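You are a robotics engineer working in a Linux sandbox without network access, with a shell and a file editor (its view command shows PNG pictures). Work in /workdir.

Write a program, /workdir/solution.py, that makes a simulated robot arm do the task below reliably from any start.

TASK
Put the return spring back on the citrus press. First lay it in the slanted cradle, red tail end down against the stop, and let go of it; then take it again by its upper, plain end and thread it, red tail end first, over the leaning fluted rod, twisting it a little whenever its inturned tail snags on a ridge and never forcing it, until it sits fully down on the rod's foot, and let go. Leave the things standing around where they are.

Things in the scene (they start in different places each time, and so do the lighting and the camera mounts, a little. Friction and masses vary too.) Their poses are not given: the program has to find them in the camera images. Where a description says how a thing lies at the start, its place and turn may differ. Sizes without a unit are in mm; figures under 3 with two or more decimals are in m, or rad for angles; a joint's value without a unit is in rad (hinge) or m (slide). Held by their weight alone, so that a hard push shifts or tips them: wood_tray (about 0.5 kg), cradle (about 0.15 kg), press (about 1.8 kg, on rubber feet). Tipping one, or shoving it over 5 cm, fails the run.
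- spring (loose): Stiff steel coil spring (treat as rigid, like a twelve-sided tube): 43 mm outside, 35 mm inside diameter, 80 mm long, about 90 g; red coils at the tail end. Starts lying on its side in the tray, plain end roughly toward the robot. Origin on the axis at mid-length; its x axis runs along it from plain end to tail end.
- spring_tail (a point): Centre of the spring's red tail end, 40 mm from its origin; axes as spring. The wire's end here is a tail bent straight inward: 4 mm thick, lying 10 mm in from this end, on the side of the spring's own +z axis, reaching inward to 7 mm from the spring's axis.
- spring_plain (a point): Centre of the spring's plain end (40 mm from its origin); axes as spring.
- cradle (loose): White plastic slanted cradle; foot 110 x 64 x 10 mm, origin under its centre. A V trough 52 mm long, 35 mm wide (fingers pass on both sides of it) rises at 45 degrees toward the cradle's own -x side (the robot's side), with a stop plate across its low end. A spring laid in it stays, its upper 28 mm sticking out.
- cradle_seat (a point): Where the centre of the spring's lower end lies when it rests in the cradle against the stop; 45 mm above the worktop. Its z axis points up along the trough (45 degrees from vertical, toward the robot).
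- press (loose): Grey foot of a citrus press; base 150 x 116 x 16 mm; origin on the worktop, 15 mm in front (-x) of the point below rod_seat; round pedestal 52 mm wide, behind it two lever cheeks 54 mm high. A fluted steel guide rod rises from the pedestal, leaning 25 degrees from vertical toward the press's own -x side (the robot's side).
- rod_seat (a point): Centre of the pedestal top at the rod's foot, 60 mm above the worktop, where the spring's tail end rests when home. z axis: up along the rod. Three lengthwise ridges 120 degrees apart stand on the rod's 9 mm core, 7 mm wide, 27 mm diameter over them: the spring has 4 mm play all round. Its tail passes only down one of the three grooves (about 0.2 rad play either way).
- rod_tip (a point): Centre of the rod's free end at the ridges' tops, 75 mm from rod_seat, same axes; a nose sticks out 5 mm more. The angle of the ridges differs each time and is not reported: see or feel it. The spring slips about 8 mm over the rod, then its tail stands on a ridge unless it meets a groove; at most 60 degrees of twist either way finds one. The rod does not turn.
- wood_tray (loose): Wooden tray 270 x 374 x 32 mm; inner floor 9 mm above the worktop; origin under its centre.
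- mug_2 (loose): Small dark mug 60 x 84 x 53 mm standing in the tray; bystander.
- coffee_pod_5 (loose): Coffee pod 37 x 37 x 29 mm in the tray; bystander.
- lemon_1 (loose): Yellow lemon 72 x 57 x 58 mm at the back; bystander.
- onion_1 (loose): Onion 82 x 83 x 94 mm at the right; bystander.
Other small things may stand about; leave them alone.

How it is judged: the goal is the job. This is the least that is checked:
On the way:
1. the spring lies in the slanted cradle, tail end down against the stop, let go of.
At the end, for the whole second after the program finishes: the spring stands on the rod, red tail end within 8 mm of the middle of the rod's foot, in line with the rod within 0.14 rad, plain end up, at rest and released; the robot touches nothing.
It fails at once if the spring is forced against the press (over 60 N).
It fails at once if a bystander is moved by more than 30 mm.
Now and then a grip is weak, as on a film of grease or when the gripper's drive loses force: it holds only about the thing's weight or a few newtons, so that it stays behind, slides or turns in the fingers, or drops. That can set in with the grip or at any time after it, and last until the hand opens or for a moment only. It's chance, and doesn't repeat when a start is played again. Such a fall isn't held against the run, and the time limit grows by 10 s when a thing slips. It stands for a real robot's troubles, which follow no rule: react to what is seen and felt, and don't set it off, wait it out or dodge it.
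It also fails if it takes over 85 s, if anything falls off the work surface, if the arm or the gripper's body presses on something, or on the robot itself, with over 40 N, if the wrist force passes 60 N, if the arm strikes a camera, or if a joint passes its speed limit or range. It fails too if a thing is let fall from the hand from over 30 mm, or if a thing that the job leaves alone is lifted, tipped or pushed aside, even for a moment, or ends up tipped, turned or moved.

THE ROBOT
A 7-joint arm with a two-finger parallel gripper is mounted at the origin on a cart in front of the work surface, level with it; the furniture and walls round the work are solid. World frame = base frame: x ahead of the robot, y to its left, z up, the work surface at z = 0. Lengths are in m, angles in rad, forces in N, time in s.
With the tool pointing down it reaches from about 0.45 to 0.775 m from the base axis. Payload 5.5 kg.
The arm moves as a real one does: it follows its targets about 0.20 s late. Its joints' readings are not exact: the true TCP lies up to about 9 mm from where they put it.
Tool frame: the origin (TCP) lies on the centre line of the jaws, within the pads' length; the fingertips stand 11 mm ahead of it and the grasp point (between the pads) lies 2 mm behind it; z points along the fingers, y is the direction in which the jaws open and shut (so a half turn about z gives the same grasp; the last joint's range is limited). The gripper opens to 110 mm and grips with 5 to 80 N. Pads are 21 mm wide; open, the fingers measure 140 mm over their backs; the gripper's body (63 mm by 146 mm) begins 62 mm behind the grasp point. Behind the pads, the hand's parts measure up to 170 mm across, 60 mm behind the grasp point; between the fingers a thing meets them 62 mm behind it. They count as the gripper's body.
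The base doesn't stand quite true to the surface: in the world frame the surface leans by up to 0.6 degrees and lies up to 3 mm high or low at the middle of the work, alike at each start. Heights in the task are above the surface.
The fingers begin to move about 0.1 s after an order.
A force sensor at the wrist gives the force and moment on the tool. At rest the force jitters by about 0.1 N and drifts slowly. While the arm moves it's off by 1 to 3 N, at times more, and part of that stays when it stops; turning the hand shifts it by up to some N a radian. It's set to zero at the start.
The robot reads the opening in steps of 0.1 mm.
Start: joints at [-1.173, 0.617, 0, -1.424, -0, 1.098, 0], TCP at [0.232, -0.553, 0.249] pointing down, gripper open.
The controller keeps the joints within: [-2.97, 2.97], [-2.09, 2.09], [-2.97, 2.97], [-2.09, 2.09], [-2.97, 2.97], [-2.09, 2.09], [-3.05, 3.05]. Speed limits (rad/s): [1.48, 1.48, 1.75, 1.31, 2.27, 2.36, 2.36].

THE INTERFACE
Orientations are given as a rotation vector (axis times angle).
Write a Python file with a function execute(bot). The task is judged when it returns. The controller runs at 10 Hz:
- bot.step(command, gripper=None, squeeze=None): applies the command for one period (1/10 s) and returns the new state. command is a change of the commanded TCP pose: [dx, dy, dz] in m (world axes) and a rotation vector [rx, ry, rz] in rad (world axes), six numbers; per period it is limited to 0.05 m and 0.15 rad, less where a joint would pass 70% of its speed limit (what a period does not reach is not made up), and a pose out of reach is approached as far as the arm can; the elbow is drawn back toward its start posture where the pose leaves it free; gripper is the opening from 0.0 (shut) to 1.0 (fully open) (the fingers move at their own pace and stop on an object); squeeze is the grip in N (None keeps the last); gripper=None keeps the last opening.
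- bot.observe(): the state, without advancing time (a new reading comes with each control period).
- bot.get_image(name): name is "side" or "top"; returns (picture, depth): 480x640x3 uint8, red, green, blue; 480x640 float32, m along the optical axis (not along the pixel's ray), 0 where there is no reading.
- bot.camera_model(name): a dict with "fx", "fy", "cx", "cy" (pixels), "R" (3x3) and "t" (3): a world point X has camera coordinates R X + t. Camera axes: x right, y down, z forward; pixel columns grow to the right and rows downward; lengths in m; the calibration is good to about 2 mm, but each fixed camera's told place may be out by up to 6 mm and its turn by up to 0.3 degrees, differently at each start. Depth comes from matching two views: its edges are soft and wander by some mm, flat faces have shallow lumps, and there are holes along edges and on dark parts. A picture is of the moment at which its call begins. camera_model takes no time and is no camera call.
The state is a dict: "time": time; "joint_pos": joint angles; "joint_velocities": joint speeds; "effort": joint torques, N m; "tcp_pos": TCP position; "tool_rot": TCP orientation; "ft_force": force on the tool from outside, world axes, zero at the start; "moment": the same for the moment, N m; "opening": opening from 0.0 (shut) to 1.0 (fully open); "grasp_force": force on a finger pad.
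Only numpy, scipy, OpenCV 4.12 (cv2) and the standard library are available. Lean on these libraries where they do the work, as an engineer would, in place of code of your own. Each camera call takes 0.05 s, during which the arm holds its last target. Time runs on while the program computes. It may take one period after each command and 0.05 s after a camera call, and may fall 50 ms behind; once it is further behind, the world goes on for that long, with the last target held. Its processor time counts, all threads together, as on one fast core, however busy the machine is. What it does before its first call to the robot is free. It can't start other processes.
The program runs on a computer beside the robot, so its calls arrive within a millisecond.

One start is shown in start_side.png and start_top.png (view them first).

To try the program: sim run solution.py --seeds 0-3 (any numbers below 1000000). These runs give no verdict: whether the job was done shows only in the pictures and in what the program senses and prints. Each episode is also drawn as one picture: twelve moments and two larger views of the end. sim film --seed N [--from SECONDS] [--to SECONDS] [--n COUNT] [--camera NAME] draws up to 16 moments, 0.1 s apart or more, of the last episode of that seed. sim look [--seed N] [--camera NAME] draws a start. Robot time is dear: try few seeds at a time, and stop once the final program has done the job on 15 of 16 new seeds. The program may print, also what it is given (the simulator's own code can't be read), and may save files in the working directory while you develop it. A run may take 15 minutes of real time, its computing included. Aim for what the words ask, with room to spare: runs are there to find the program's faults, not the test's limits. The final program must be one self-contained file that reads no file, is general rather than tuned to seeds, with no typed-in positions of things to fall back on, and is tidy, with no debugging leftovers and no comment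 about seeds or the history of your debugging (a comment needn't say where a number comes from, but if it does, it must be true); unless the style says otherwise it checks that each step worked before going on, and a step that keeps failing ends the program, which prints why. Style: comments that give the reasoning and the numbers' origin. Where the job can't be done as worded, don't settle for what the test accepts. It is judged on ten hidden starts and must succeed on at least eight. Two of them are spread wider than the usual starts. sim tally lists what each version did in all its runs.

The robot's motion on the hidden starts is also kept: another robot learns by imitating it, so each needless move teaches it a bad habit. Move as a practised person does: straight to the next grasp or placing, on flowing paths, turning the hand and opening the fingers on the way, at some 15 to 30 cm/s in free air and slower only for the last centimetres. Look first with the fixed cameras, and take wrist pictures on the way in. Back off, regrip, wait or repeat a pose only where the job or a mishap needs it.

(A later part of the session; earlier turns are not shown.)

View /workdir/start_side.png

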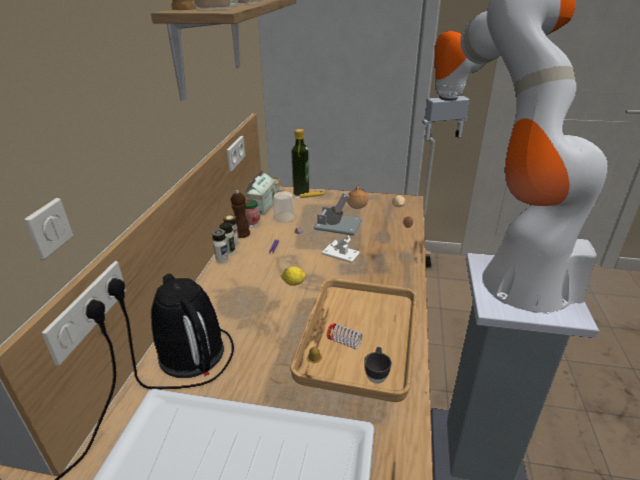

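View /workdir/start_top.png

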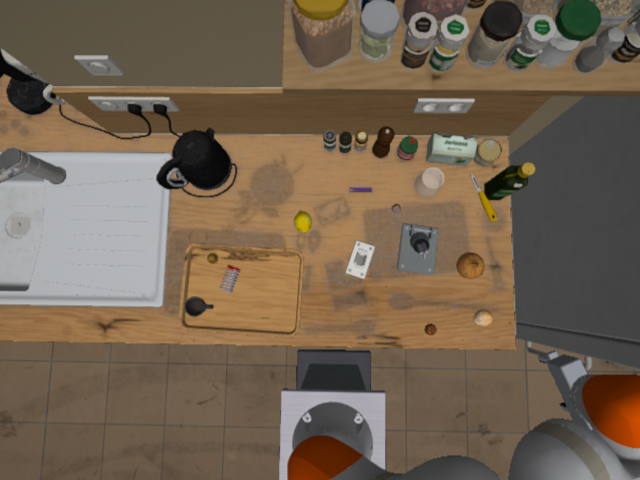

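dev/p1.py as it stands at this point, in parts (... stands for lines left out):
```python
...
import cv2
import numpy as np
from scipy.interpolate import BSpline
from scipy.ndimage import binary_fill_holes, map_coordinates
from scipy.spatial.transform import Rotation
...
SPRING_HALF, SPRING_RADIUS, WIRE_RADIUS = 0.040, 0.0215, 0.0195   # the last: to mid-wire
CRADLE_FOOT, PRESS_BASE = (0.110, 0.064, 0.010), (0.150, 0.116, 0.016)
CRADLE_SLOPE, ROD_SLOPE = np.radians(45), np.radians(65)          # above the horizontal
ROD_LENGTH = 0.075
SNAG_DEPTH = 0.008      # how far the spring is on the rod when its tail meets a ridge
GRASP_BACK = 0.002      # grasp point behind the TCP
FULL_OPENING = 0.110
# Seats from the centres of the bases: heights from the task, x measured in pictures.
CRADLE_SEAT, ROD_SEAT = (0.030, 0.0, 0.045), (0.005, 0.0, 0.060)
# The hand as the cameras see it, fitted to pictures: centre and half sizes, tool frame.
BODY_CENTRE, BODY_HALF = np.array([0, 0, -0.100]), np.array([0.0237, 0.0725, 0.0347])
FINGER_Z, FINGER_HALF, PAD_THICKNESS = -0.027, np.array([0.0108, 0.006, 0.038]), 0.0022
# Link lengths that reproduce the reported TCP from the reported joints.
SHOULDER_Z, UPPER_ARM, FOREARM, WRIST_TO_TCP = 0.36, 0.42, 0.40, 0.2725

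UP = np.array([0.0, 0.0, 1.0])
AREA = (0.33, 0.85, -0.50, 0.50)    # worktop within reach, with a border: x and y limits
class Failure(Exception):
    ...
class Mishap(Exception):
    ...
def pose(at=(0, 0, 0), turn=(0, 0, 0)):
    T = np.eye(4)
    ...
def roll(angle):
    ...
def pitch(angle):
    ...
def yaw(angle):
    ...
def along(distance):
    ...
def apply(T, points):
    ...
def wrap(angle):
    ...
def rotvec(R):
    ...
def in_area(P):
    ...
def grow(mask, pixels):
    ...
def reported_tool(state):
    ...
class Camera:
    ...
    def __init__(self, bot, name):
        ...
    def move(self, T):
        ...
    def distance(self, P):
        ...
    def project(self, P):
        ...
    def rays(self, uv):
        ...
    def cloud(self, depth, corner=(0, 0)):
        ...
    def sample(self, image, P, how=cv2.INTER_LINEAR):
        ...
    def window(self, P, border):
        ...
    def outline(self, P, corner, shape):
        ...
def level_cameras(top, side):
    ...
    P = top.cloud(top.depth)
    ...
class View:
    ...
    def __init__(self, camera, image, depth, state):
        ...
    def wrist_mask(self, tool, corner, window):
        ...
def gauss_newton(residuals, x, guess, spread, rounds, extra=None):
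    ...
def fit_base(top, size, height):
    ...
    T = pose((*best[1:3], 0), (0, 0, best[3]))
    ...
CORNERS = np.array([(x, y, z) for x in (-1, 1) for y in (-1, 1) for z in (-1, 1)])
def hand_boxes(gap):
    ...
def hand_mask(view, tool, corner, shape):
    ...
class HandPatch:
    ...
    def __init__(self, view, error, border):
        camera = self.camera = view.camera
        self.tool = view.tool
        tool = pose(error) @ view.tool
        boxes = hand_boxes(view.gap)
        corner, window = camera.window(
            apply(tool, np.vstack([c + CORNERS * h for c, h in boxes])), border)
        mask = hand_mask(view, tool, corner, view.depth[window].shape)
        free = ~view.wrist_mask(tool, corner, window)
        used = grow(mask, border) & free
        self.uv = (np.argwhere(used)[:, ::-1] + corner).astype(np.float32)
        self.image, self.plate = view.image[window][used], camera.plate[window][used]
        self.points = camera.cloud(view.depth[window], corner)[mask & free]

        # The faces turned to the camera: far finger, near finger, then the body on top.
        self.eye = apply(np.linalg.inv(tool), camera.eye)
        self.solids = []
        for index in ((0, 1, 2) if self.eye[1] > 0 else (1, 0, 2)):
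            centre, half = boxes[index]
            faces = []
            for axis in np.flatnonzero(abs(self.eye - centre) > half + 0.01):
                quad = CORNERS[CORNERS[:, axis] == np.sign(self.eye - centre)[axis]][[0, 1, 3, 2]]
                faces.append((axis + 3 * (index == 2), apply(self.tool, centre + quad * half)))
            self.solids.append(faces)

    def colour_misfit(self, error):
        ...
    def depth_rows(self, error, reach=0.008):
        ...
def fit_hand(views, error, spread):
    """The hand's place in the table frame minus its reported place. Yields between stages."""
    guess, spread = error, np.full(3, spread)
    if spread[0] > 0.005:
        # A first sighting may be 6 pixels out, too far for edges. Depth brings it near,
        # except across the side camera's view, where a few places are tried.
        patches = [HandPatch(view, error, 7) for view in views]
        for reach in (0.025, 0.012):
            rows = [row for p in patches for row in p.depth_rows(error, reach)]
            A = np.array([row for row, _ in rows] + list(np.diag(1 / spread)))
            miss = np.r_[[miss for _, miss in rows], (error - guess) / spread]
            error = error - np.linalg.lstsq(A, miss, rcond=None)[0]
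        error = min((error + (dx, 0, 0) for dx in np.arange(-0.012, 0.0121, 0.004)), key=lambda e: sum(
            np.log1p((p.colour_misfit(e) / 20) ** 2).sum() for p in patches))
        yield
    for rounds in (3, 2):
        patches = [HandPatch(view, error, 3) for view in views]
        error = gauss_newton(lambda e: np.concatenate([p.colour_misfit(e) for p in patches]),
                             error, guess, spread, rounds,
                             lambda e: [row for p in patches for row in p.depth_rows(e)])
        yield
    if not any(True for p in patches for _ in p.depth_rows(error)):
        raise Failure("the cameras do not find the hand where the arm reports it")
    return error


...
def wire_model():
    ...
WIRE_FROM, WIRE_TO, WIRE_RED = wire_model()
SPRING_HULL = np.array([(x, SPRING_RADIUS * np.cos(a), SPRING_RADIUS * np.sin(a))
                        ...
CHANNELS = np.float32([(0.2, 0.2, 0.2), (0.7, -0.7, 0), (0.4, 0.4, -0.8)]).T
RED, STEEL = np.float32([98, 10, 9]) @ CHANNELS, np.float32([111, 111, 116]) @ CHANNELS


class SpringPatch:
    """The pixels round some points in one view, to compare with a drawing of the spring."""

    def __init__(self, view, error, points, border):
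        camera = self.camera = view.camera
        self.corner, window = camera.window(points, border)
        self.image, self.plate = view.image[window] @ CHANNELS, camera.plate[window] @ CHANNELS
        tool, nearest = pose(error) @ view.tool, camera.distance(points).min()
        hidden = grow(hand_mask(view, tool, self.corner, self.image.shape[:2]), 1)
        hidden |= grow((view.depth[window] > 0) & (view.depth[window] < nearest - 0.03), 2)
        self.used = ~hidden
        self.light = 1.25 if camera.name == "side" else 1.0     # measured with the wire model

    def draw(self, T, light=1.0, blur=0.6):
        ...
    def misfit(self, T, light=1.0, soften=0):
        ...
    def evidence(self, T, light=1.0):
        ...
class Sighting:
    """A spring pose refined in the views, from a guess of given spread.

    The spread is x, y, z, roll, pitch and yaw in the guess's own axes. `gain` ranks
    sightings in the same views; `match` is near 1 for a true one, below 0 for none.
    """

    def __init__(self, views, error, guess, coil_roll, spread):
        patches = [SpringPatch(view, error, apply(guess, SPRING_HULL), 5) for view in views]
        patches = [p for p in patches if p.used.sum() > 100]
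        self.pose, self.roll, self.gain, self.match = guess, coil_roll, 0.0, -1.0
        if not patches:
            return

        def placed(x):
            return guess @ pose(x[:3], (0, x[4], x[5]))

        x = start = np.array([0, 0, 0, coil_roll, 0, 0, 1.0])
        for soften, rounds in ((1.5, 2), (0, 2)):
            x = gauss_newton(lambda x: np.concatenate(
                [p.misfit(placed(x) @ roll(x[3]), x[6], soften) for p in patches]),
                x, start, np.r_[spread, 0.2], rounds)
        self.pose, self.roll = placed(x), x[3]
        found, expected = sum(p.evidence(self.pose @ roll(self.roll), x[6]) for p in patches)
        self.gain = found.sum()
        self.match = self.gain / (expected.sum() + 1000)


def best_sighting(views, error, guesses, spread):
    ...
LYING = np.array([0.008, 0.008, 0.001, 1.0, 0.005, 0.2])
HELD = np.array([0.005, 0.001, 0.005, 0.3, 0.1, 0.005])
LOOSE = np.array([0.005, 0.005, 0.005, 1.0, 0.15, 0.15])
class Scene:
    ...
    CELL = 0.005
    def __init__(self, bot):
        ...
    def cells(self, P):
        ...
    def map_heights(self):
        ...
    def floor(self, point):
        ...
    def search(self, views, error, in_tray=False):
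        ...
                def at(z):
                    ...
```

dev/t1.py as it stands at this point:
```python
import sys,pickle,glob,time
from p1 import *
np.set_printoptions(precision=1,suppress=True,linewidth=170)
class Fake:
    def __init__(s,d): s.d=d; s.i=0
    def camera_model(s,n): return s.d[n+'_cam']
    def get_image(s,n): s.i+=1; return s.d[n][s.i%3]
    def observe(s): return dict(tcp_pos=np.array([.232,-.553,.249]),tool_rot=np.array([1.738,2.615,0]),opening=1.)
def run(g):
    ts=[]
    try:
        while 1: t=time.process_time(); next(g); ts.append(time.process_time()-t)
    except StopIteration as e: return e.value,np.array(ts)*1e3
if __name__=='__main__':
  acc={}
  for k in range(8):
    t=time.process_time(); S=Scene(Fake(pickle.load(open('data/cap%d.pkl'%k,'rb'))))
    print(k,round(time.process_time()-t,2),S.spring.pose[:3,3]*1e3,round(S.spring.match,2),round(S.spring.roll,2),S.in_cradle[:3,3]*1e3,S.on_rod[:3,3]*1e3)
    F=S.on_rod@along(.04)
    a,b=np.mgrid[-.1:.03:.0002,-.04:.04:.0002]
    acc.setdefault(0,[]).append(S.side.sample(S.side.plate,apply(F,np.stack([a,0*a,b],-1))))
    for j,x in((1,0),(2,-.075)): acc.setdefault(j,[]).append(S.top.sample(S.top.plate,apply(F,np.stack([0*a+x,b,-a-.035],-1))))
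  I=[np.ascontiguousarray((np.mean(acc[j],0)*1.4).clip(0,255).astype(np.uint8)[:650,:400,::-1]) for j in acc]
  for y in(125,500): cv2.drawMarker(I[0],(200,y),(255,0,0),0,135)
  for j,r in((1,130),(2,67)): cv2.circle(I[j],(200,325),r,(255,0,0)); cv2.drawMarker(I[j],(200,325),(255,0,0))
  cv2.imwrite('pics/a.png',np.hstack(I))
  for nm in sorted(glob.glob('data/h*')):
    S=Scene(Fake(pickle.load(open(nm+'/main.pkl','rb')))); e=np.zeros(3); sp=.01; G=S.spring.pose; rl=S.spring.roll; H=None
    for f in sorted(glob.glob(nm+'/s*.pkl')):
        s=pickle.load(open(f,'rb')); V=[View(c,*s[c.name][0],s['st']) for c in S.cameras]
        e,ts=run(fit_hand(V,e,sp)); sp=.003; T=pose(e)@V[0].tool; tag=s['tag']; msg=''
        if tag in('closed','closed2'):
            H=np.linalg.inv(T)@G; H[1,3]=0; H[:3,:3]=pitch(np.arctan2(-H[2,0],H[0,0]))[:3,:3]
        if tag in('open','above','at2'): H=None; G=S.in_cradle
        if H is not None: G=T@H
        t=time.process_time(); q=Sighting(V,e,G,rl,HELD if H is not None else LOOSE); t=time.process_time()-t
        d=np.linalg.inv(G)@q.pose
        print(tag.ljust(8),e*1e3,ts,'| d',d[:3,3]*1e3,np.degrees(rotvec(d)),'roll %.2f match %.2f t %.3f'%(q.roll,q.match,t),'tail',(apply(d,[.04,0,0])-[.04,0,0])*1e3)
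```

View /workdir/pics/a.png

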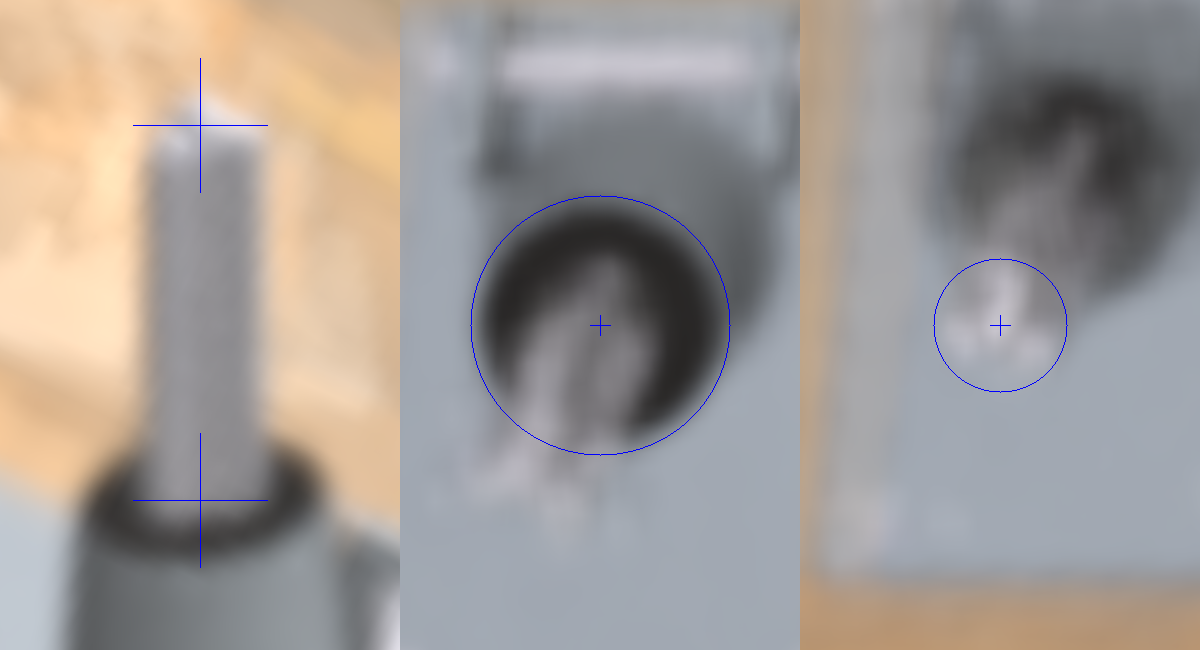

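```bash
cd /workdir; python3 - <<'E'
s=open('dev/p1.py').read()
s=s.replace("ROD_SEAT = (0.030, 0.0, 0.045), (0.005,","ROD_SEAT = (0.030, 0.0, 0.045), (0.0055,")
s=s.replace(" Yields between stages.","").replace("        yield\n","")
open('dev/p1.py','w').write(s)
E
cat > dev/p2.py <<'E'


# ---------------------------------------------------------------------------- planning

def tool_on_spring(position, lean):
    """Tool pose in the spring's frame: grasp point on the axis, `position` toward the
    tail, and the fingers pointing `lean` away from the tail's direction."""
    return along(position) @ pitch(np.pi / 2 + lean) @ pose((0, 0, GRASP_BACK))


def arm_angles(tool):
    """Base, shoulder, elbow and wrist-bend angles for a tool pose, elbow upright."""
    wrist = tool[:3, 3] - WRIST_TO_TCP * tool[:3, 2] - SHOULDER_Z * UP
    span, base = np.linalg.norm(wrist), np.arctan2(wrist[1], wrist[0])
    elbow = np.arccos(np.clip(
        (span ** 2 - UPPER_ARM ** 2 - FOREARM ** 2) / (2 * UPPER_ARM * FOREARM), -1, 1))
    shoulder = np.arccos(wrist[2] / span) - np.arctan2(
        FOREARM * np.sin(elbow), UPPER_ARM + FOREARM * np.cos(elbow))
    x, y, z = tool[:3, 2] @ (yaw(base) @ pitch(shoulder + elbow))[:3, :3]
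    return np.array([base, shoulder, elbow, np.copysign(np.arccos(min(z, 1)), x)])


def reach_margin(tools):
    """Least room (rad) to the joints' limits of 2.09, a straight elbow or a straight wrist."""
    _, _, elbow, bend = np.array([arm_angles(T) for T in tools]).T
    return np.min([2.09 - elbow, elbow - 0.4, 2.09 - bend, bend - 0.2])


ENOUGH_MARGIN = 0.08    # rad; at the elbow, about 3 cm of reach


def hand_points(gap):
    """Points on the hand's leading faces, tool frame; sizes from the task."""
    fingers = [(x, side * (gap / 2 + y), z) for side in (-1, 1) for x in (-0.0105, 0.0105)
               for y in (0, 0.015) for z in (0.011, -0.01)]
    body = [(x, y, -0.062) for x in (-0.032, 0, 0.032) for y in np.linspace(-0.085, 0.085, 7)]
    return np.array(fingers + body)


def clearance(scene, obstacles, tools, points):
    """Least height of the points, carried through the tool poses, above the obstacles."""
    P = np.array([apply(T, points) for T in tools])
    return (P[..., 2] - obstacles[scene.cells(P)]).min()


def attitude(tool):
    """Heading, relative to the direction from the base, and two tilts; nil is straight down."""
    angles = Rotation.from_matrix((tool @ pitch(np.pi))[:3, :3]).as_euler("ZYX")
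    angles[0] = wrap(angles[0] - np.arctan2(tool[1, 3], tool[0, 3]))
    return angles


def polar(point):
    return np.array([np.hypot(*point[:2]), np.arctan2(point[1], point[0]), point[2]])


def curve(start, goal, leave, arrive, rise):
    """Tool poses along one smooth curve: straight out by `leave`, round the robot's base
    with the middle raised by `rise`, and straight in from `arrive`."""
    a, b = start[:3, 3], goal[:3, 3]
    r, angle, z = np.linspace(polar(a + leave), polar(b + arrive), 5).T
    middle = np.c_[r * np.cos(angle), r * np.sin(angle), z + rise * np.array([0, 1, 1, 1, 0])]
    if not np.any(leave):
        middle = middle[1:]
    controls = np.vstack([a, middle, b + arrive / 2, b])
    knots = np.r_[0, 0, np.linspace(0, 1, len(controls) - 1), 1, 1]
    P = BSpline(knots, controls, 2)(np.linspace(0, 1, 90))
    # The hand turns on the way, but not within the first and last few centimetres.
    s = np.r_[0, np.cumsum(np.linalg.norm(np.diff(P, axis=0), axis=1))]
    first, last = 0.4 * np.linalg.norm(leave), s[-1] - 0.5 * np.linalg.norm(arrive)
    u = np.clip((s - first) / (last - first), 0, 1)
    u = (u + u * u * (3 - 2 * u)) / 2
    angles = attitude(start) + u[:, None] * (attitude(goal) - attitude(start))
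    angles[:, 0] += np.arctan2(P[:, 1], P[:, 0])
    tools = np.tile(np.eye(4), (len(P), 1, 1))
    tools[:, :3, :3], tools[:, :3, 3] = Rotation.from_euler("ZYX", angles).as_matrix(), P
    return tools @ pitch(np.pi)


def clear_curve(scene, start, goal, leave, arrive, points):
    """The lowest curve on which the points pass 2 cm from everything; its straight ends
    are exempt, as they lead out of and into contact."""
    for rise in np.arange(0, 0.25, 0.02):
        tools = curve(start, goal, leave, arrive, rise)
        free = [T for T in tools[::2]
                if np.linalg.norm(T[:3, 3] - start[:3, 3]) > max(np.linalg.norm(leave), 0.03)
                and np.linalg.norm(T[:3, 3] - goal[:3, 3]) > np.linalg.norm(arrive)]
        if not free or clearance(scene, scene.wide_obstacles, free, points) > 0.015:
            return tools
    raise Failure("no clear way for the hand")


def blend(a, b, share):
    """The pose that share of the way from a to b."""
    T = pose(turn=share * rotvec(b @ np.linalg.inv(a))) @ a
    T[:3, 3] = a[:3, 3] + share * (b[:3, 3] - a[:3, 3])
    return T


PERIOD = 0.1
SPEED, TURN_SPEED = 0.30, 1.0
# Half of the limits of those joints; the controller would cut a command short at 70 %.
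JOINT_SPEEDS = 0.5 * np.array([1.48, 1.48, 1.31, 2.36])


def timed(tools, end_speed):
    """One pose per period along the path, and the distance left at each."""
    lengths = np.linalg.norm(np.diff(tools[:, :3, 3], axis=0), axis=1)
    turns = Rotation.from_matrix(tools[1:, :3, :3] @ tools[:-1, :3, :3].transpose(0, 2, 1)).magnitude()
    joints = abs(np.diff([arm_angles(T) for T in tools], axis=0)) / JOINT_SPEEDS
    left = np.r_[np.cumsum(lengths[::-1])[::-1], 0]
    speed = np.minimum(SPEED, end_speed + 3.5 * left[1:])
    quickest = np.r_[0, np.cumsum(np.max(
        [lengths / speed, turns / TURN_SPEED, joints.max(1), 1e-6 + 0 * turns], axis=0))]
    # Averaging over four periods eases the start, the stop and each change of pace.
    clock = np.clip(np.arange(-2, quickest[-1] / PERIOD + 4) * PERIOD, 0, quickest[-1])
    smooth = np.r_[0, np.cumsum(lengths + 0.1 * turns + 1e-9)]
    gone = np.convolve(np.interp(clock, quickest, smooth), np.ones(4) / 4, "valid")
    index = np.interp(gone, smooth, np.arange(len(tools)))
    return [(blend(tools[i], tools[i + 1], k - i), np.interp(k, np.arange(len(left)), left))
            for k in index for i in [min(int(k), len(tools) - 2)]]


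# ------------------------------------------------------------------------------ the job

OPEN_GAP = 0.068        # 12 mm to spare on either side of the spring
SQUEEZE = 25.0          # far more than 0.9 N of spring needs, yet it slides before 60 N
LAG_PERIODS = 3         # the arm follows 0.2 s late, and takes a period more to settle
REGRASP_AT = -0.026     # pads wholly on the 28 mm that stick out of the trough
START_TWIST, END_TWIST = 0.9, -1.3


class Job:
    def __init__(self, bot):
        self.bot = bot
        self.scene = Scene(bot)
        self.state = bot.observe()
        self.command = reported_tool(self.state)    # in the arm's own frame
        self.error, self.error_spread = np.zeros(3), 0.010
        self.spring, self.roll = self.scene.spring.pose, self.scene.spring.roll
        self.grip = None                            # tool pose in the held spring's frame
        self.forces = [self.state["ft_force"]]

    # ------------------------------------------------------------------ moving

    def step(self, target, gap=None):
        """One period toward a pose in the arm's own frame."""
        change = np.r_[target[:3, 3] - self.command[:3, 3], rotvec(target @ np.linalg.inv(self.command))]
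        self.state = self.bot.step(change, None if gap is None else gap / FULL_OPENING, SQUEEZE)
        self.command = target
        self.forces.append(self.state["ft_force"])
        if self.grip is not None and self.gap() < 0.036:
            self.grip = None
            raise Mishap("the spring has left the fingers")

    def gap(self):
        return self.state["opening"] * FULL_OPENING

    def to_arm(self, T):
        return pose(-self.error) @ T

    def tool(self):
        return pose(self.error) @ reported_tool(self.state)

    def follow(self, tools, goal=None, looks=(), check=None, gap=None, end_speed=0.03, guard=None):
        """Run along a path (table frame)."""
        error, looks, views = self.error, sorted(looks, reverse=True), []
        end = pose(-error) @ tools[-1]
        aim, plan = end, timed(tools, end_speed)
        for number, (T, left) in enumerate(plan):
            if goal:
                aim = blend(aim, self.to_arm(goal()), max(0.35, 1 / (len(plan) - number)))
            T = pose(-error) @ T
            target = aim @ np.linalg.inv(end) @ T
            target[:3, 3] = T[:3, 3] + aim[:3, 3] - end[:3, 3]
            self.step(target, gap)
            if views or (looks and left < looks[0]):
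                views.append(self.view(self.scene.cameras[len(views)]))
                if len(views) == 2:
                    self.see_hand(views)
                    if check:
                        check(views)
                    looks, views = looks[1:], []

    def travel(self, goal, leave, arrive, **options):
        points = hand_points(OPEN_GAP)
        if self.grip is not None:
            points = np.vstack([points, apply(np.linalg.inv(self.grip), SPRING_HULL)])
        start = pose(self.error) @ self.command
        self.follow(clear_curve(self.scene, start, goal(), leave, arrive, points), goal, **options)

    def wait(self, periods, gap=None):
        for _ in range(periods):
            self.step(self.command, gap)

    # ------------------------------------------------------------------ seeing

    def view(self, camera):
        return View(camera, *self.bot.get_image(camera.name), self.state)

    def see_hand(self, views):
        self.error, self.error_spread = fit_hand(views, self.error, self.error_spread), 0.003

    def see_held(self, views):
        tool = pose(self.error) @ views[-1].tool
        seen = Sighting(views, self.error, tool @ np.linalg.inv(self.grip), self.roll, HELD, views[-1].tool)
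        self.grip, self.roll = np.linalg.inv(seen.pose) @ tool, seen.roll

    # ------------------------------------------------------------------ steps

    def close(self):
        self.wait(LAG_PERIODS - 1)
        self.wait(4, 0)
        if not 0.039 < self.gap() < 0.047:
            raise Mishap("the fingers closed to %.0f mm, not on the spring" % (self.gap() * 1000))
        grip = np.linalg.inv(self.spring) @ self.tool()
        self.grip = pose(grip[:3, 3] * (1, 0, 1), (0, np.arctan2(-grip[2, 0], grip[0, 0]), 0))

    def pick(self):
        scene = self.scene
        def merit(lean):
            grip = tool_on_spring(0, lean)
            return min(ENOUGH_MARGIN, reach_margin([T @ grip for S in (self.spring, scene.in_cradle)
                                    for T in (S, pose(0.06 * UP) @ S)])) - 0.01 * abs(lean - np.radians(70))
        grip = tool_on_spring(0, max(np.radians(np.arange(50, 101, 2)), key=merit))
        self.travel(lambda: self.spring @ grip, np.zeros(3), -0.08 * (self.spring @ grip)[:3, 2], looks=(0.15, 0.06), gap=OPEN_GAP)
        self.close()

    def lay(self):
        self.travel(lambda: pose(0.001 * UP) @ self.scene.in_cradle @ self.grip, 0.06 * UP, 0.06 * UP,
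                    looks=(0.08, 0.035), check=self.see_held, end_speed=0.015)
        self.wait(LAG_PERIODS - 1)
        self.grip, self.spring = None, self.scene.in_cradle
        self.wait(3, OPEN_GAP)

    def on_rod(self, depth, twist):
        return self.scene.on_rod @ along(depth - ROD_LENGTH) @ roll(twist)

    def regrasp(self):
        def merit(lean):
            grip = tool_on_spring(REGRASP_AT, lean)
            springs = [self.spring, pose(0.06 * UP) @ self.spring] + [
                self.on_rod(d, t) for d in (-0.03, ROD_LENGTH) for t in np.linspace(START_TWIST, -1.0, 5)]
            return min(ENOUGH_MARGIN, reach_margin([S @ grip for S in springs])) - 0.01 * lean
        grip = tool_on_spring(REGRASP_AT, max(np.radians(np.arange(20, 71, 2)), key=merit))
        start = pose(self.error) @ self.command
        def check(views):
            seen = Sighting(views, self.error, self.spring, self.roll, LOOSE)
        self.follow(np.array([blend(start, self.spring @ grip, u) for u in np.linspace(0, 1, 30)]),
                    lambda: self.spring @ grip, looks=(0.012,), check=check, end_speed=0.1)
        self.close()

    def thread(self):
        axis = self.scene.on_rod[:3, 0]
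        self.travel(lambda: self.on_rod(-0.003, START_TWIST) @ self.grip, 0.06 * UP, -0.04 * axis,
                    looks=(0.045, 0.02), check=self.see_held, end_speed=0.015)
        self.wait(4)
        vs=[self.view(c) for c in self.scene.cameras]; self.see_hand(vs); self.see_held(vs)
        f0=np.mean(self.forces[-2:],0); m0=self.state['moment']; d=-.003; Rr=self.scene.on_rod[:3,:3]
        def log():
            cur=np.linalg.inv(self.on_rod(0,0))@self.tool()@np.linalg.inv(self.grip)
            print('%.1f d %.1f'%(self.state['time'],d*1e3),(cur[:3,3]*1e3).round(2),((self.forces[-1]-f0)@Rr).round(1),((self.state['moment']-m0)@Rr).round(3),round(self.gap()*1e3,1))
        while d<.016 and -(self.forces[-1]-f0)@axis<6:
            d+=.0004; self.step(self.to_arm(self.on_rod(d,START_TWIST)@self.grip)); log()
        for i in range(8): self.wait(1); log()
        for i in range(8): d-=.0003; self.step(self.to_arm(self.on_rod(d,START_TWIST)@self.grip)); log()


def execute(bot):
    job = Job(bot)
    job.pick(); job.lay(); job.regrasp(); job.thread()
E
python3 - <<'E'
s=open('/workdir/dev/p1.py').read()
# views taken at different moments: a held spring moves with the hand
s=s.replace('''    def __init__(self, view, error, points, border):
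        camera = self.camera = view.camera
        self.corner,''','''    def __init__(self, view, error, points, border, held_by=None):
        camera = self.camera = view.camera
        # A held spring has moved with the hand between the pose `held_by` and this view.
        self.carried = np.eye(4) if held_by is None else (
            pose(error) @ view.tool @ np.linalg.inv(held_by))
        points = apply(self.carried, points)
        self.corner,''')
s=s.replace('''        camera = self.camera
        a, b = camera.project(apply(T, WIRE_FROM))''','''        camera, T = self.camera, self.carried @ T
        a, b = camera.project(apply(T, WIRE_FROM))''')
s=s.replace("coil_roll, spread):\n        patches = [SpringPatch(view, error, apply(guess, SPRING_HULL), 5) for view in views]","coil_roll, spread, held_by=None):\n        patches = [SpringPatch(view, error, apply(guess, SPRING_HULL), 5, held_by) for view in views]")
open('/workdir/dev/p1.py','w').write(s)
s=open('/workdir/dev/p2.py').read().replace("HELD, views[-1].tool)","HELD, tool)")
open('/workdir/dev/p2.py','w').write(s)
E
cat > dev/dbg.py <<'E'

np.set_printoptions(precision=1,suppress=True,linewidth=170)
def _wrapm(cls,name,after):
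    f=getattr(cls,name)
    def g(self,*a,**k):
        r=f(self,*a,**k); after(self,r,*a,**k); return r
    setattr(cls,name,g)
def _t(j): return '%5.2f'%j.state['time']
_wrapm(Job,'see_hand',lambda j,r,v:print(_t(j),'hand',j.error*1e3,'lagmm %.0f'%(1e3*np.linalg.norm(j.command[:3,3]-j.state['tcp_pos']))))
def _g(j): return (j.grip[:3,3]*1e3,np.round(np.degrees(np.arctan2(-j.grip[2,2],j.grip[0,2])),1),'roll %.2f'%j.roll) if j.grip is not None else None
_wrapm(Job,'see_held',lambda j,r,v:print(_t(j),'   held',*_g(j),'match %.2f'%Sighting.last.match))
_wrapm(Job,'close',lambda j,r:print(_t(j),'closed',*_g(j),round(j.gap()*1e3,1),'track',(j.command[:3,3]-j.state['tcp_pos'])*1e3,j.forces[-1]))
_wrapm(Sighting,'__init__',lambda s,r,*a,**k:setattr(Sighting,'last',s))
E
cat dev/p1.py dev/p2.py dev/dbg.py | sed 's/precision=1/precision=3/' > dev/run.py; sim run dev/run.py --seeds 0-2
```

```text
seed 0: stopped at 11.92 s: the program stopped with an error, or used up its computing time (11.92 s, 0.33 s of it while the program computed)
  peaks (forces smoothed over 0.04 s; joint_speed as a share of its limit): {'wrist_N': 5.34, 'joint_speed': 0.5}
  printed:
    Traceback (most recent call last):
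      File "/workdir/dev/run.py", line 866, in execute
        job.pick(); job.lay(); job.regrasp(); job.thread()
                                              ~~~~~~~~~~^^
      File "/workdir/dev/run.py", line 850, in thread
        self.travel(lambda: self.on_rod(-0.003, START_TWIST) @ self.grip, 0.06 * UP, -0.04 * axis,
        ~~~~~~~~~~~^^^^^^^^^^^^^^^^^^^^^^^^^^^^^^^^^^^^^^^^^^^^^^^^^^^^^^^^^^^^^^^^^^^^^^^^^^^^^^^
      File "/workdir/dev/run.py", line 785, in travel
        self.follow(clear_curve(self.scene, start, goal(), leave, arrive, points), goal, **options)
        ~~~~~~~~~~~^^^^^^^^^^^^^^^^^^^^^^^^^^^^^^^^^^^^^^^^^^^^^^^^^^^^^^^^^^^^^^^^^^^^^^^^^^^^^^^^
      File "/workdir/dev/run.py", line 771, in follow
        self.step(target, gap)
        ~~~~~~~~~^^^^^^^^^^^^^
      File "/workdir/dev/run.py", line 749, in step
        raise Mishap("the spring has left the fingers")
    program.Mishap: the spring has left the fingers
     3.88 hand [4.086 8.493 5.997] lagmm 46
     4.38 hand [3.707 8.84  5.934] lagmm 26
     5.72 closed [ 0.562 -0.    -1.892] 74.0 roll 0.07 42.7 track [-0.012  0.004 -0.031] [-2.009 -1.147  1.614]
     7.47 hand [5.613 6.925 6.409] lagmm 27
     7.47    held [ 1.416  0.045 -2.675] 75.7 roll 0.11 match 0.82
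     7.78 hand [6.17  6.207 5.892] lagmm 16
     7.78    held [ 1.907  0.076 -2.566] 75.8 roll 0.11 match 0.69
    10.18 hand [6.542 6.198 6.086] lagmm 4
    11.43 closed [-24.261   0.     -1.004] 30.0 roll 0.11 42.7 track [-0.003 -0.007  0.008] [-1.258 -0.926 -0.575]
seed 1: ran (22.41 s, 0.31 s of it while the program computed)
  peaks (forces smoothed over 0.04 s; joint_speed as a share of its limit): {'wrist_N': 23.12, 'joint_speed': 0.52}
  printed:
     3.36 hand [-1.743 14.623  7.76 ] lagmm 46
     3.86 hand [-2.598 15.007  7.478] lagmm 26
     5.11 closed [ 0.303  0.    -1.929] 82.0 roll -0.02 42.7 track [-0.019 -0.015 -0.052] [-0.752  1.073  3.447]
     7.26 hand [-2.193 14.586  7.74 ] lagmm 18
     7.26    held [ 0.21   0.017 -4.67 ] 82.0 roll -0.06 match 0.82
     7.66 hand [-2.262 14.119  7.678] lagmm 16
     7.66    held [ 0.256 -0.015 -4.867] 81.7 roll -0.04 match 0.73
    10.26 hand [-1.206 14.026  7.506] lagmm 3
    11.61 closed [-24.294   0.     -1.077] 32.0 roll -0.04 42.7 track [ 0.006 -0.002  0.019] [ 0.342  1.087 -0.391]
    13.26 hand [-0.079 13.77   8.479] lagmm 14
    13.26    held [-21.671  -0.151  -1.528] 31.9 roll -0.06 match 0.82
    13.56 hand [ 0.122 13.489  8.479] lagmm 11
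    13.56    held [-21.839  -0.168  -1.746] 31.8 roll -0.07 match 0.97
    14.61 hand [ 0.461 13.28   8.319] lagmm 0
    14.61    held [-21.478  -0.196  -0.975] 32.6 roll -0.08 match 0.95
    14.8 d -2.6 [-3.07  0.22 -0.06] [-0.   0.  -0.1] [-0.005 -0.005  0.016] 42.7
    14.9 d -2.2 [-2.86  0.14 -0.02] [-0.2 -0.2  0.3] [-0.003 -0.017 -0.005] 42.7
    15.0 d -1.8 [-2.49  0.04 -0.02] [-0.1 -0.5  0.3] [-0.015 -0.029 -0.018] 42.7
    15.1 d -1.4 [-2.11  0.01 -0.02] [ 0.  -0.5  0.1] [-0.015 -0.023 -0.008] 42.7
    15.2 d -1.0 [-1.71 -0.02 -0.01] [ 0.1 -0.4 -0.1] [-0.012 -0.027 -0.013] 42.7
    15.3 d -0.6 [-1.34  0.   -0.03] [ 0.2 -0.1 -0.1] [-0.02  -0.024 -0.02 ] 42.7
    15.4 d -0.2 [-0.94  0.   -0.03] [ 0.  -0.2  0.3] [-0.015 -0.026 -0.015] 42.7
    15.5 d 0.2 [-0.54 -0.   -0.03] [0.  0.  0.3] [-0.001 -0.025 -0.013] 42.7
    15.6 d 0.6 [-0.14 -0.   -0.03] [ 0.2 -0.3  0. ] [-0.019 -0.024 -0.013] 42.7
    15.7 d 1.0 [ 0.26 -0.   -0.03] [ 0.1 -0.2 -0.2] [-0.022 -0.021 -0.009] 42.7
    15.8 d 1.4 [ 0.66 -0.   -0.03] [ 0.3 -0.   0. ] [-0.007 -0.018 -0.009] 42.7
    15.9 d 1.8 [ 1.06 -0.   -0.03] [ 0.1 -0.1 -0.1] [-0.011 -0.01  -0.016] 42.7
    16.0 d 2.2 [ 1.46  0.   -0.02] [ 0.  -0.4  0. ] [-0.016 -0.017 -0.001] 42.7
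    16.1 d 2.6 [ 1.86 -0.   -0.03] [-0.  -0.6 -0.3] [-0.021 -0.023 -0.018] 42.7
    16.2 d 3.0 [ 2.26  0.   -0.02] [ 0.  -0.3 -0.2] [-0.016 -0.011  0.005] 42.7
    16.3 d 3.4 [ 2.66 -0.   -0.02] [-0.1  0.   0. ] [-0.014 -0.013 -0.02 ] 42.7
    16.4 d 3.8 [ 3.06 -0.   -0.03] [-0.  -0.2  0. ] [-0.005 -0.022 -0.009] 42.7
    16.5 d 4.2 [ 3.46 -0.   -0.02] [ 0.1 -0.4 -0.2] [-0.006 -0.028 -0.012] 42.7
    16.6 d 4.6 [ 3.86 -0.   -0.02] [ 0.  -0.2  0.1] [-0.008 -0.013 -0.017] 42.7
    16.7 d 5.0 [ 4.26 -0.   -0.03] [ 0.  -0.1 -0.1] [-0.023 -0.014 -0.009] 42.7
    16.8 d 5.4 [ 4.66 -0.   -0.02] [-0.1 -0.1 -0. ] [-0.019 -0.013 -0.012] 42.7
    16.9 d 5.8 [ 5.06  0.   -0.02] [ 0.1 -0.2  0.1] [-0.012 -0.01  -0.004] 42.7
    17.0 d 6.2 [ 5.46  0.   -0.02] [-0.3 -0.3  0.1] [-0.02   0.003  0.011] 42.7
    17.1 d 6.6 [ 5.86 -0.01 -0.01] [-0.2 -0.2  0.3] [-0.004 -0.082 -0.004] 42.7
    17.2 d 7.0 [ 6.26 -0.01  0.  ] [-0.1  0.1  0.2] [ 0.007 -0.09  -0.021] 42.7
    17.3 d 7.4 [ 6.66 -0.02  0.01] [ 0.1 -0.2  0.5] [ 0.014 -0.118 -0.008] 42.7
    17.4 d 7.8 [ 7.06 -0.02  0.02] [ 0.1 -0.3  0.5] [ 0.012 -0.147 -0.027] 42.7
    17.5 d 8.2 [ 7.46 -0.02  0.03] [ 0.1 -0.2  0.8] [ 0.032 -0.158 -0.026] 42.7
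    17.6 d 8.6 [ 7.86 -0.03  0.04] [-0.3 -0.1  0.6] [ 0.042 -0.185 -0.015] 42.7
    17.7 d 9.0 [ 8.26 -0.03  0.05] [0.1 0.1 1. ] [ 0.034 -0.187 -0.026] 42.7
    17.8 d 9.4 [ 8.66 -0.03  0.05] [-0.2 -0.1  1. ] [ 0.048 -0.195 -0.012] 42.7
    17.9 d 9.8 [ 9.06 -0.03  0.05] [-0.1  0.   1.2] [ 0.044 -0.214 -0.017] 42.7
    18.0 d 10.2 [ 9.46 -0.03  0.06] [-0.2 -0.1  0.9] [ 0.042 -0.216 -0.025] 42.7
    18.1 d 10.6 [ 9.86 -0.03  0.06] [-0.1  0.   1.2] [ 0.056 -0.215 -0.025] 42.7
    18.2 d 11.0 [10.26 -0.03  0.06] [-0.2 -0.1  1.2] [ 0.062 -0.205 -0.024] 42.7
    18.3 d 11.4 [10.66 -0.03  0.06] [-0.1 -0.2  1.2] [ 0.058 -0.197 -0.031] 42.7
    18.4 d 11.8 [11.06 -0.03  0.06] [-0.2 -0.5  1.4] [ 0.048 -0.215 -0.02 ] 42.7
    18.5 d 12.2 [11.46 -0.03  0.06] [-0.4 -0.3  1. ] [ 0.046 -0.207 -0.022] 42.7
    18.6 d 12.6 [11.86 -0.03  0.06] [-0.2 -0.1  1.1] [ 0.052 -0.215 -0.026] 42.7
    18.7 d 13.0 [12.26 -0.03  0.06] [-0.2 -0.6  1.2] [ 0.055 -0.194 -0.021] 42.7
    18.8 d 13.4 [12.66 -0.03  0.06] [-0.1 -0.3  1.2] [ 0.065 -0.201 -0.025] 42.7
    18.9 d 13.8 [13.06 -0.03  0.06] [-0.  -0.5  1.2] [ 0.045 -0.209 -0.02 ] 42.7
    19.0 d 14.2 [13.46 -0.03  0.06] [-0.2 -0.5  1. ] [ 0.059 -0.19  -0.021] 42.7
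    19.1 d 14.6 [13.86 -0.03  0.05] [ 0.  -0.6  0.9] [ 0.039 -0.185 -0.023] 42.7
    19.2 d 15.0 [14.26 -0.03  0.05] [-0.2 -0.5  1. ] [ 0.047 -0.172 -0.02 ] 42.7
    19.3 d 15.4 [14.66 -0.03  0.05] [-0.  -0.5  1.2] [ 0.038 -0.191 -0.013] 42.7
    19.4 d 15.8 [15.06 -0.02  0.04] [ 0.  -0.5  1.1] [ 0.053 -0.163 -0.018] 42.7
    19.5 d 16.2 [15.46 -0.02  0.04] [-0.  -0.3  1.1] [ 0.031 -0.162 -0.019] 42.7
    19.6 d 16.2 [15.84 -0.02  0.04] [-0.1 -0.5  0.8] [ 0.041 -0.155 -0.028] 42.7
    19.7 d 16.2 [16.07 -0.02  0.03] [-0.2 -0.5  0.8] [ 0.023 -0.161 -0.027] 42.7
    19.8 d 16.2 [16.16 -0.02  0.03] [-0.1 -0.6  0.9] [ 0.037 -0.161 -0.025] 42.7
    19.9 d 16.2 [16.19 -0.02  0.03] [ 0.  -0.5  0.8] [ 0.026 -0.15  -0.01 ] 42.7
    20.0 d 16.2 [16.2  -0.02  0.03] [-0.  -0.3  0.7] [ 0.038 -0.16  -0.012] 42.7
    20.1 d 16.2 [16.21 -0.01  0.03] [-0.1 -0.3  0.7] [ 0.027 -0.142 -0.005] 42.7
    20.2 d 16.2 [16.21 -0.01  0.03] [-0.1 -0.4  0.7] [ 0.027 -0.136 -0.015] 42.7
    20.3 d 16.2 [16.21 -0.01  0.03] [-0.1 -0.3  0.7] [ 0.032 -0.135 -0.008] 42.7
    20.4 d 15.9 [16.2  -0.01  0.03] [ 0.1 -0.3  0.7] [ 0.033 -0.145 -0.01 ] 42.7
    20.5 d 15.6 [16.08 -0.02  0.03] [ 0.3 -0.3  0.9] [ 0.025 -0.158 -0.038] 42.7
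    20.6 d 15.3 [15.85 -0.02  0.03] [ 0.2 -0.7  0.7] [ 0.028 -0.171 -0.039] 42.7
    20.7 d 15.0 [15.57 -0.02  0.03] [ 0.1 -0.5  1. ] [ 0.031 -0.167 -0.032] 42.7
    20.8 d 14.7 [15.28 -0.02  0.03] [-0.  -0.6  0.8] [ 0.036 -0.159 -0.043] 42.7
    20.9 d 14.4 [14.98 -0.02  0.04] [ 0.2 -0.8  0.6] [ 0.031 -0.169 -0.049] 42.7
    21.0 d 14.1 [14.68 -0.02  0.04] [ 0.1 -0.2  0.9] [ 0.03  -0.157 -0.033] 42.7
    21.1 d 13.8 [14.39 -0.02  0.04] [ 0.2 -0.4  0.9] [ 0.048 -0.176 -0.05 ] 42.7
seed 2: ran (20.11 s, 0.31 s of it while the program computed)
  peaks (forces smoothed over 0.04 s; joint_speed as a share of its limit): {'wrist_N': 14.17, 'joint_speed': 0.53}
  printed:
     3.96 hand [6.763 8.508 5.139] lagmm 45
     4.36 hand [6.755 9.226 3.444] lagmm 26
     5.71 closed [ 0.7    0.    -1.834] 70.0 roll 0.09 42.7 track [-0.018 -0.011 -0.045] [-0.811 -0.016  2.112]
     7.96 hand [8.607 8.167 6.288] lagmm 35
     7.96    held [-0.192 -0.023 -2.561] 69.9 roll 0.11 match 1.04
     8.36 hand [8.878 6.929 6.602] lagmm 15
     8.36    held [-0.273 -0.037 -2.586] 70.1 roll 0.14 match 1.00
    10.46 hand [9.938 6.431 7.312] lagmm 4
    11.61 closed [-24.42    0.     -1.227] 38.0 roll 0.14 42.7 track [-0.009 -0.016 -0.   ] [0.058 0.489 0.314]
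    12.86 hand [8.606 7.45  7.974] lagmm 14
    12.86    held [-24.041   0.11   -2.363] 36.4 roll 0.02 match 1.09
    13.16 hand [8.667 7.299 7.677] lagmm 9
    13.16    held [-23.594  -0.105  -1.511] 36.3 roll 0.01 match 1.06
    14.21 hand [8.923 7.158 7.545] lagmm 0
    14.21    held [-23.448  -0.105  -1.253] 36.5 roll -0.04 match 0.98
    14.4 d -2.6 [-2.91 -0.04  0.01] [-0.1 -0.1 -0. ] [ 0.009 -0.011 -0.011] 42.7
    14.5 d -2.2 [-2.76 -0.02  0.  ] [ 0.  -0.  -0.2] [ 0.008  0.001 -0.009] 42.7
    14.6 d -1.8 [-2.47 -0.01 -0.01] [-0.1  0.2  0. ] [ 0.003 -0.013 -0.028] 42.7
    14.7 d -1.4 [-2.11 -0.01 -0.02] [0.  0.3 0.1] [ 0.004 -0.015 -0.02 ] 42.7
    14.8 d -1.0 [-1.72 -0.02 -0.01] [ 0.   0.2 -0.1] [-0.001 -0.019 -0.016] 42.7
    14.9 d -0.6 [-1.33 -0.   -0.03] [-0.3  0.1 -0.3] [-0.004 -0.011 -0.009] 42.7
    15.0 d -0.2 [-0.94 -0.   -0.02] [-0.3  0.1 -0.2] [ 0.001 -0.008 -0.006] 42.7
    15.1 d 0.2 [-0.54 -0.   -0.03] [-0.4  0.5 -0.4] [ 0.005 -0.01  -0.024] 42.7
    15.2 d 0.6 [-0.14 -0.   -0.02] [-0.   0.4 -0.1] [ 0.008 -0.023 -0.015] 42.7
    15.3 d 1.0 [ 0.26 -0.   -0.02] [-0.4  0.2 -0.2] [ 0.005 -0.013 -0.005] 42.7
    15.4 d 1.4 [ 0.66 -0.   -0.02] [-0.4  0.1  0. ] [ 0.017 -0.025 -0.004] 42.7
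    15.5 d 1.8 [ 1.06 -0.   -0.03] [-0.5  0.5 -0.2] [ 0.005 -0.02  -0.019] 42.7
    15.6 d 2.2 [ 1.46 -0.   -0.02] [-0.6  0.2 -0.1] [ 0.009 -0.005 -0.016] 42.7
    15.7 d 2.6 [ 1.86 -0.   -0.03] [-0.4  0.2  0.1] [ 0.008 -0.011 -0.006] 42.7
    15.8 d 3.0 [ 2.26 -0.   -0.02] [-0.4  0.4 -0.1] [ 0.008 -0.014 -0.013] 42.7
    15.9 d 3.4 [ 2.66 -0.   -0.02] [-0.3  0.5  0. ] [ 0.002 -0.013 -0.018] 42.7
    16.0 d 3.8 [ 3.06 -0.   -0.03] [-0.4  0.1 -0.1] [ 0.005 -0.023 -0.005] 42.7
    16.1 d 4.2 [ 3.46 -0.   -0.02] [-0.6  0.3 -0.4] [ 0.007 -0.004 -0.014] 42.7
    16.2 d 4.6 [ 3.86 -0.   -0.02] [-0.2  0.1 -0. ] [ 0.004 -0.027 -0.013] 42.7
    16.3 d 5.0 [ 4.26 -0.   -0.02] [-0.5  0.2  0.1] [ 0.011 -0.023 -0.022] 42.7
    16.4 d 5.4 [ 4.66 -0.   -0.02] [-0.2  0.   0. ] [ 0.013 -0.022 -0.021] 42.7
    16.5 d 5.8 [ 5.06 -0.   -0.02] [-0.3 -0.1  0.1] [-0.006 -0.026 -0.012] 42.7
    16.6 d 6.2 [ 5.46 -0.   -0.02] [-0.2  0.3 -0.1] [ 0.011 -0.016 -0.011] 42.7
    16.7 d 6.6 [ 5.86 -0.   -0.02] [-0.2  0.1 -0.3] [ 0.021  0.001 -0.024] 42.7
    16.8 d 7.0 [ 6.26 -0.   -0.02] [-0.2 -0.1 -0.1] [-0.003 -0.011 -0.01 ] 42.7
    16.9 d 7.4 [ 6.66 -0.   -0.03] [-0.6 -0.2  0.1] [-0.01  -0.009 -0.011] 42.7
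    17.0 d 7.8 [ 7.06 -0.   -0.02] [-0.  -0.1  0. ] [-0.002 -0.019 -0.006] 42.7
    17.1 d 8.2 [ 7.44  0.01 -0.03] [-2.5  0.2 -0.2] [-0.003  0.134  0.179] 42.7
    17.2 d 8.6 [ 7.73  0.05 -0.05] [-7.4  0.1 -0.4] [0.009 0.44  0.546] 42.7
    17.3 d 8.6 [ 8.    0.08 -0.06] [-11.8  -0.1  -0. ] [-0.011  0.696  0.885] 42.7
    17.4 d 8.6 [ 8.16  0.09 -0.07] [-13.8   0.1  -0.1] [0.01  0.827 1.053] 42.7
    17.5 d 8.6 [ 8.21  0.11 -0.08] [-14.6  -0.1  -0.2] [0.002 0.91  1.128] 42.7
    17.6 d 8.6 [ 8.24  0.11 -0.08] [-15.   -0.1  -0.2] [0.006 0.929 1.16 ] 42.7
    17.7 d 8.6 [ 8.25  0.11 -0.08] [-14.9  -0.2  -0.2] [0.009 0.933 1.168] 42.7
    17.8 d 8.6 [ 8.25  0.11 -0.07] [-15.1  -0.   -0.2] [0.016 0.937 1.175] 42.7
    17.9 d 8.6 [ 8.25  0.11 -0.08] [-15.1  -0.   -0.2] [0.005 0.937 1.175] 42.7
    18.0 d 8.6 [ 8.25  0.11 -0.08] [-15.1  -0.   -0.2] [0.004 0.947 1.185] 42.7
    18.1 d 8.3 [ 8.24  0.11 -0.08] [-14.7   0.   -0.2] [0.006 0.925 1.151] 42.7
    18.2 d 8.0 [ 8.14  0.1  -0.07] [-12.7  -0.1  -0.1] [-0.002  0.797  0.991] 42.7
    18.3 d 7.7 [ 7.97  0.08 -0.06] [-10.2   0.2   0.1] [0.017 0.641 0.79 ] 42.7
    18.4 d 7.4 [ 7.77  0.06 -0.05] [-7.2  0.3 -0.1] [0.01  0.437 0.563] 42.7
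    18.5 d 7.1 [ 7.55  0.04 -0.04] [-3.8  0.5 -0.2] [-0.012  0.274  0.335] 42.7
    18.6 d 6.8 [ 7.33  0.02 -0.03] [-1.   0.3 -0.4] [0.013 0.07  0.077] 42.7
    18.7 d 6.5 [ 7.08 -0.   -0.02] [-0.2  0.2 -0.1] [ 0.012 -0.017 -0.016] 42.7
    18.8 d 6.2 [ 6.78 -0.   -0.03] [-0.2  0.2  0. ] [ 0.008 -0.019 -0.016] 42.7
seed 0 drawn, picture: /workdir/pics/film_17_0.png
seed 1 drawn, picture: /workdir/pics/film_17_1.png
seed 2 drawn, picture: /workdir/pics/film_17_2.png
3 run
```

```bash
cd /workdir; sim film --seed 0 --from 10.4 --to 11.9 --n 16 --camera side; sim film --seed 1 --from 7.5 --to 12.5 --n 16 --camera side; ls pics; python3 -c "
import cv2;print(cv2.imread('pics/part_0_0.png').shape)"
```

```text
picture: /workdir/pics/part_1_0.png
picture: /workdir/pics/part_2_1.png
a.png
b.png
film_11_0.png
film_11_1.png
film_11_2.png
film_14_1.png
film_14_2.png
film_14_3.png
film_17_0.png
film_17_1.png
film_17_2.png
part_0_0.png
part_1_0.png
part_2_1.png
v_side.png
v_top.png
(675, 1200, 3)
```

View /workdir/pics/film_17_0.png

View /workdir/pics/part_2_1.png

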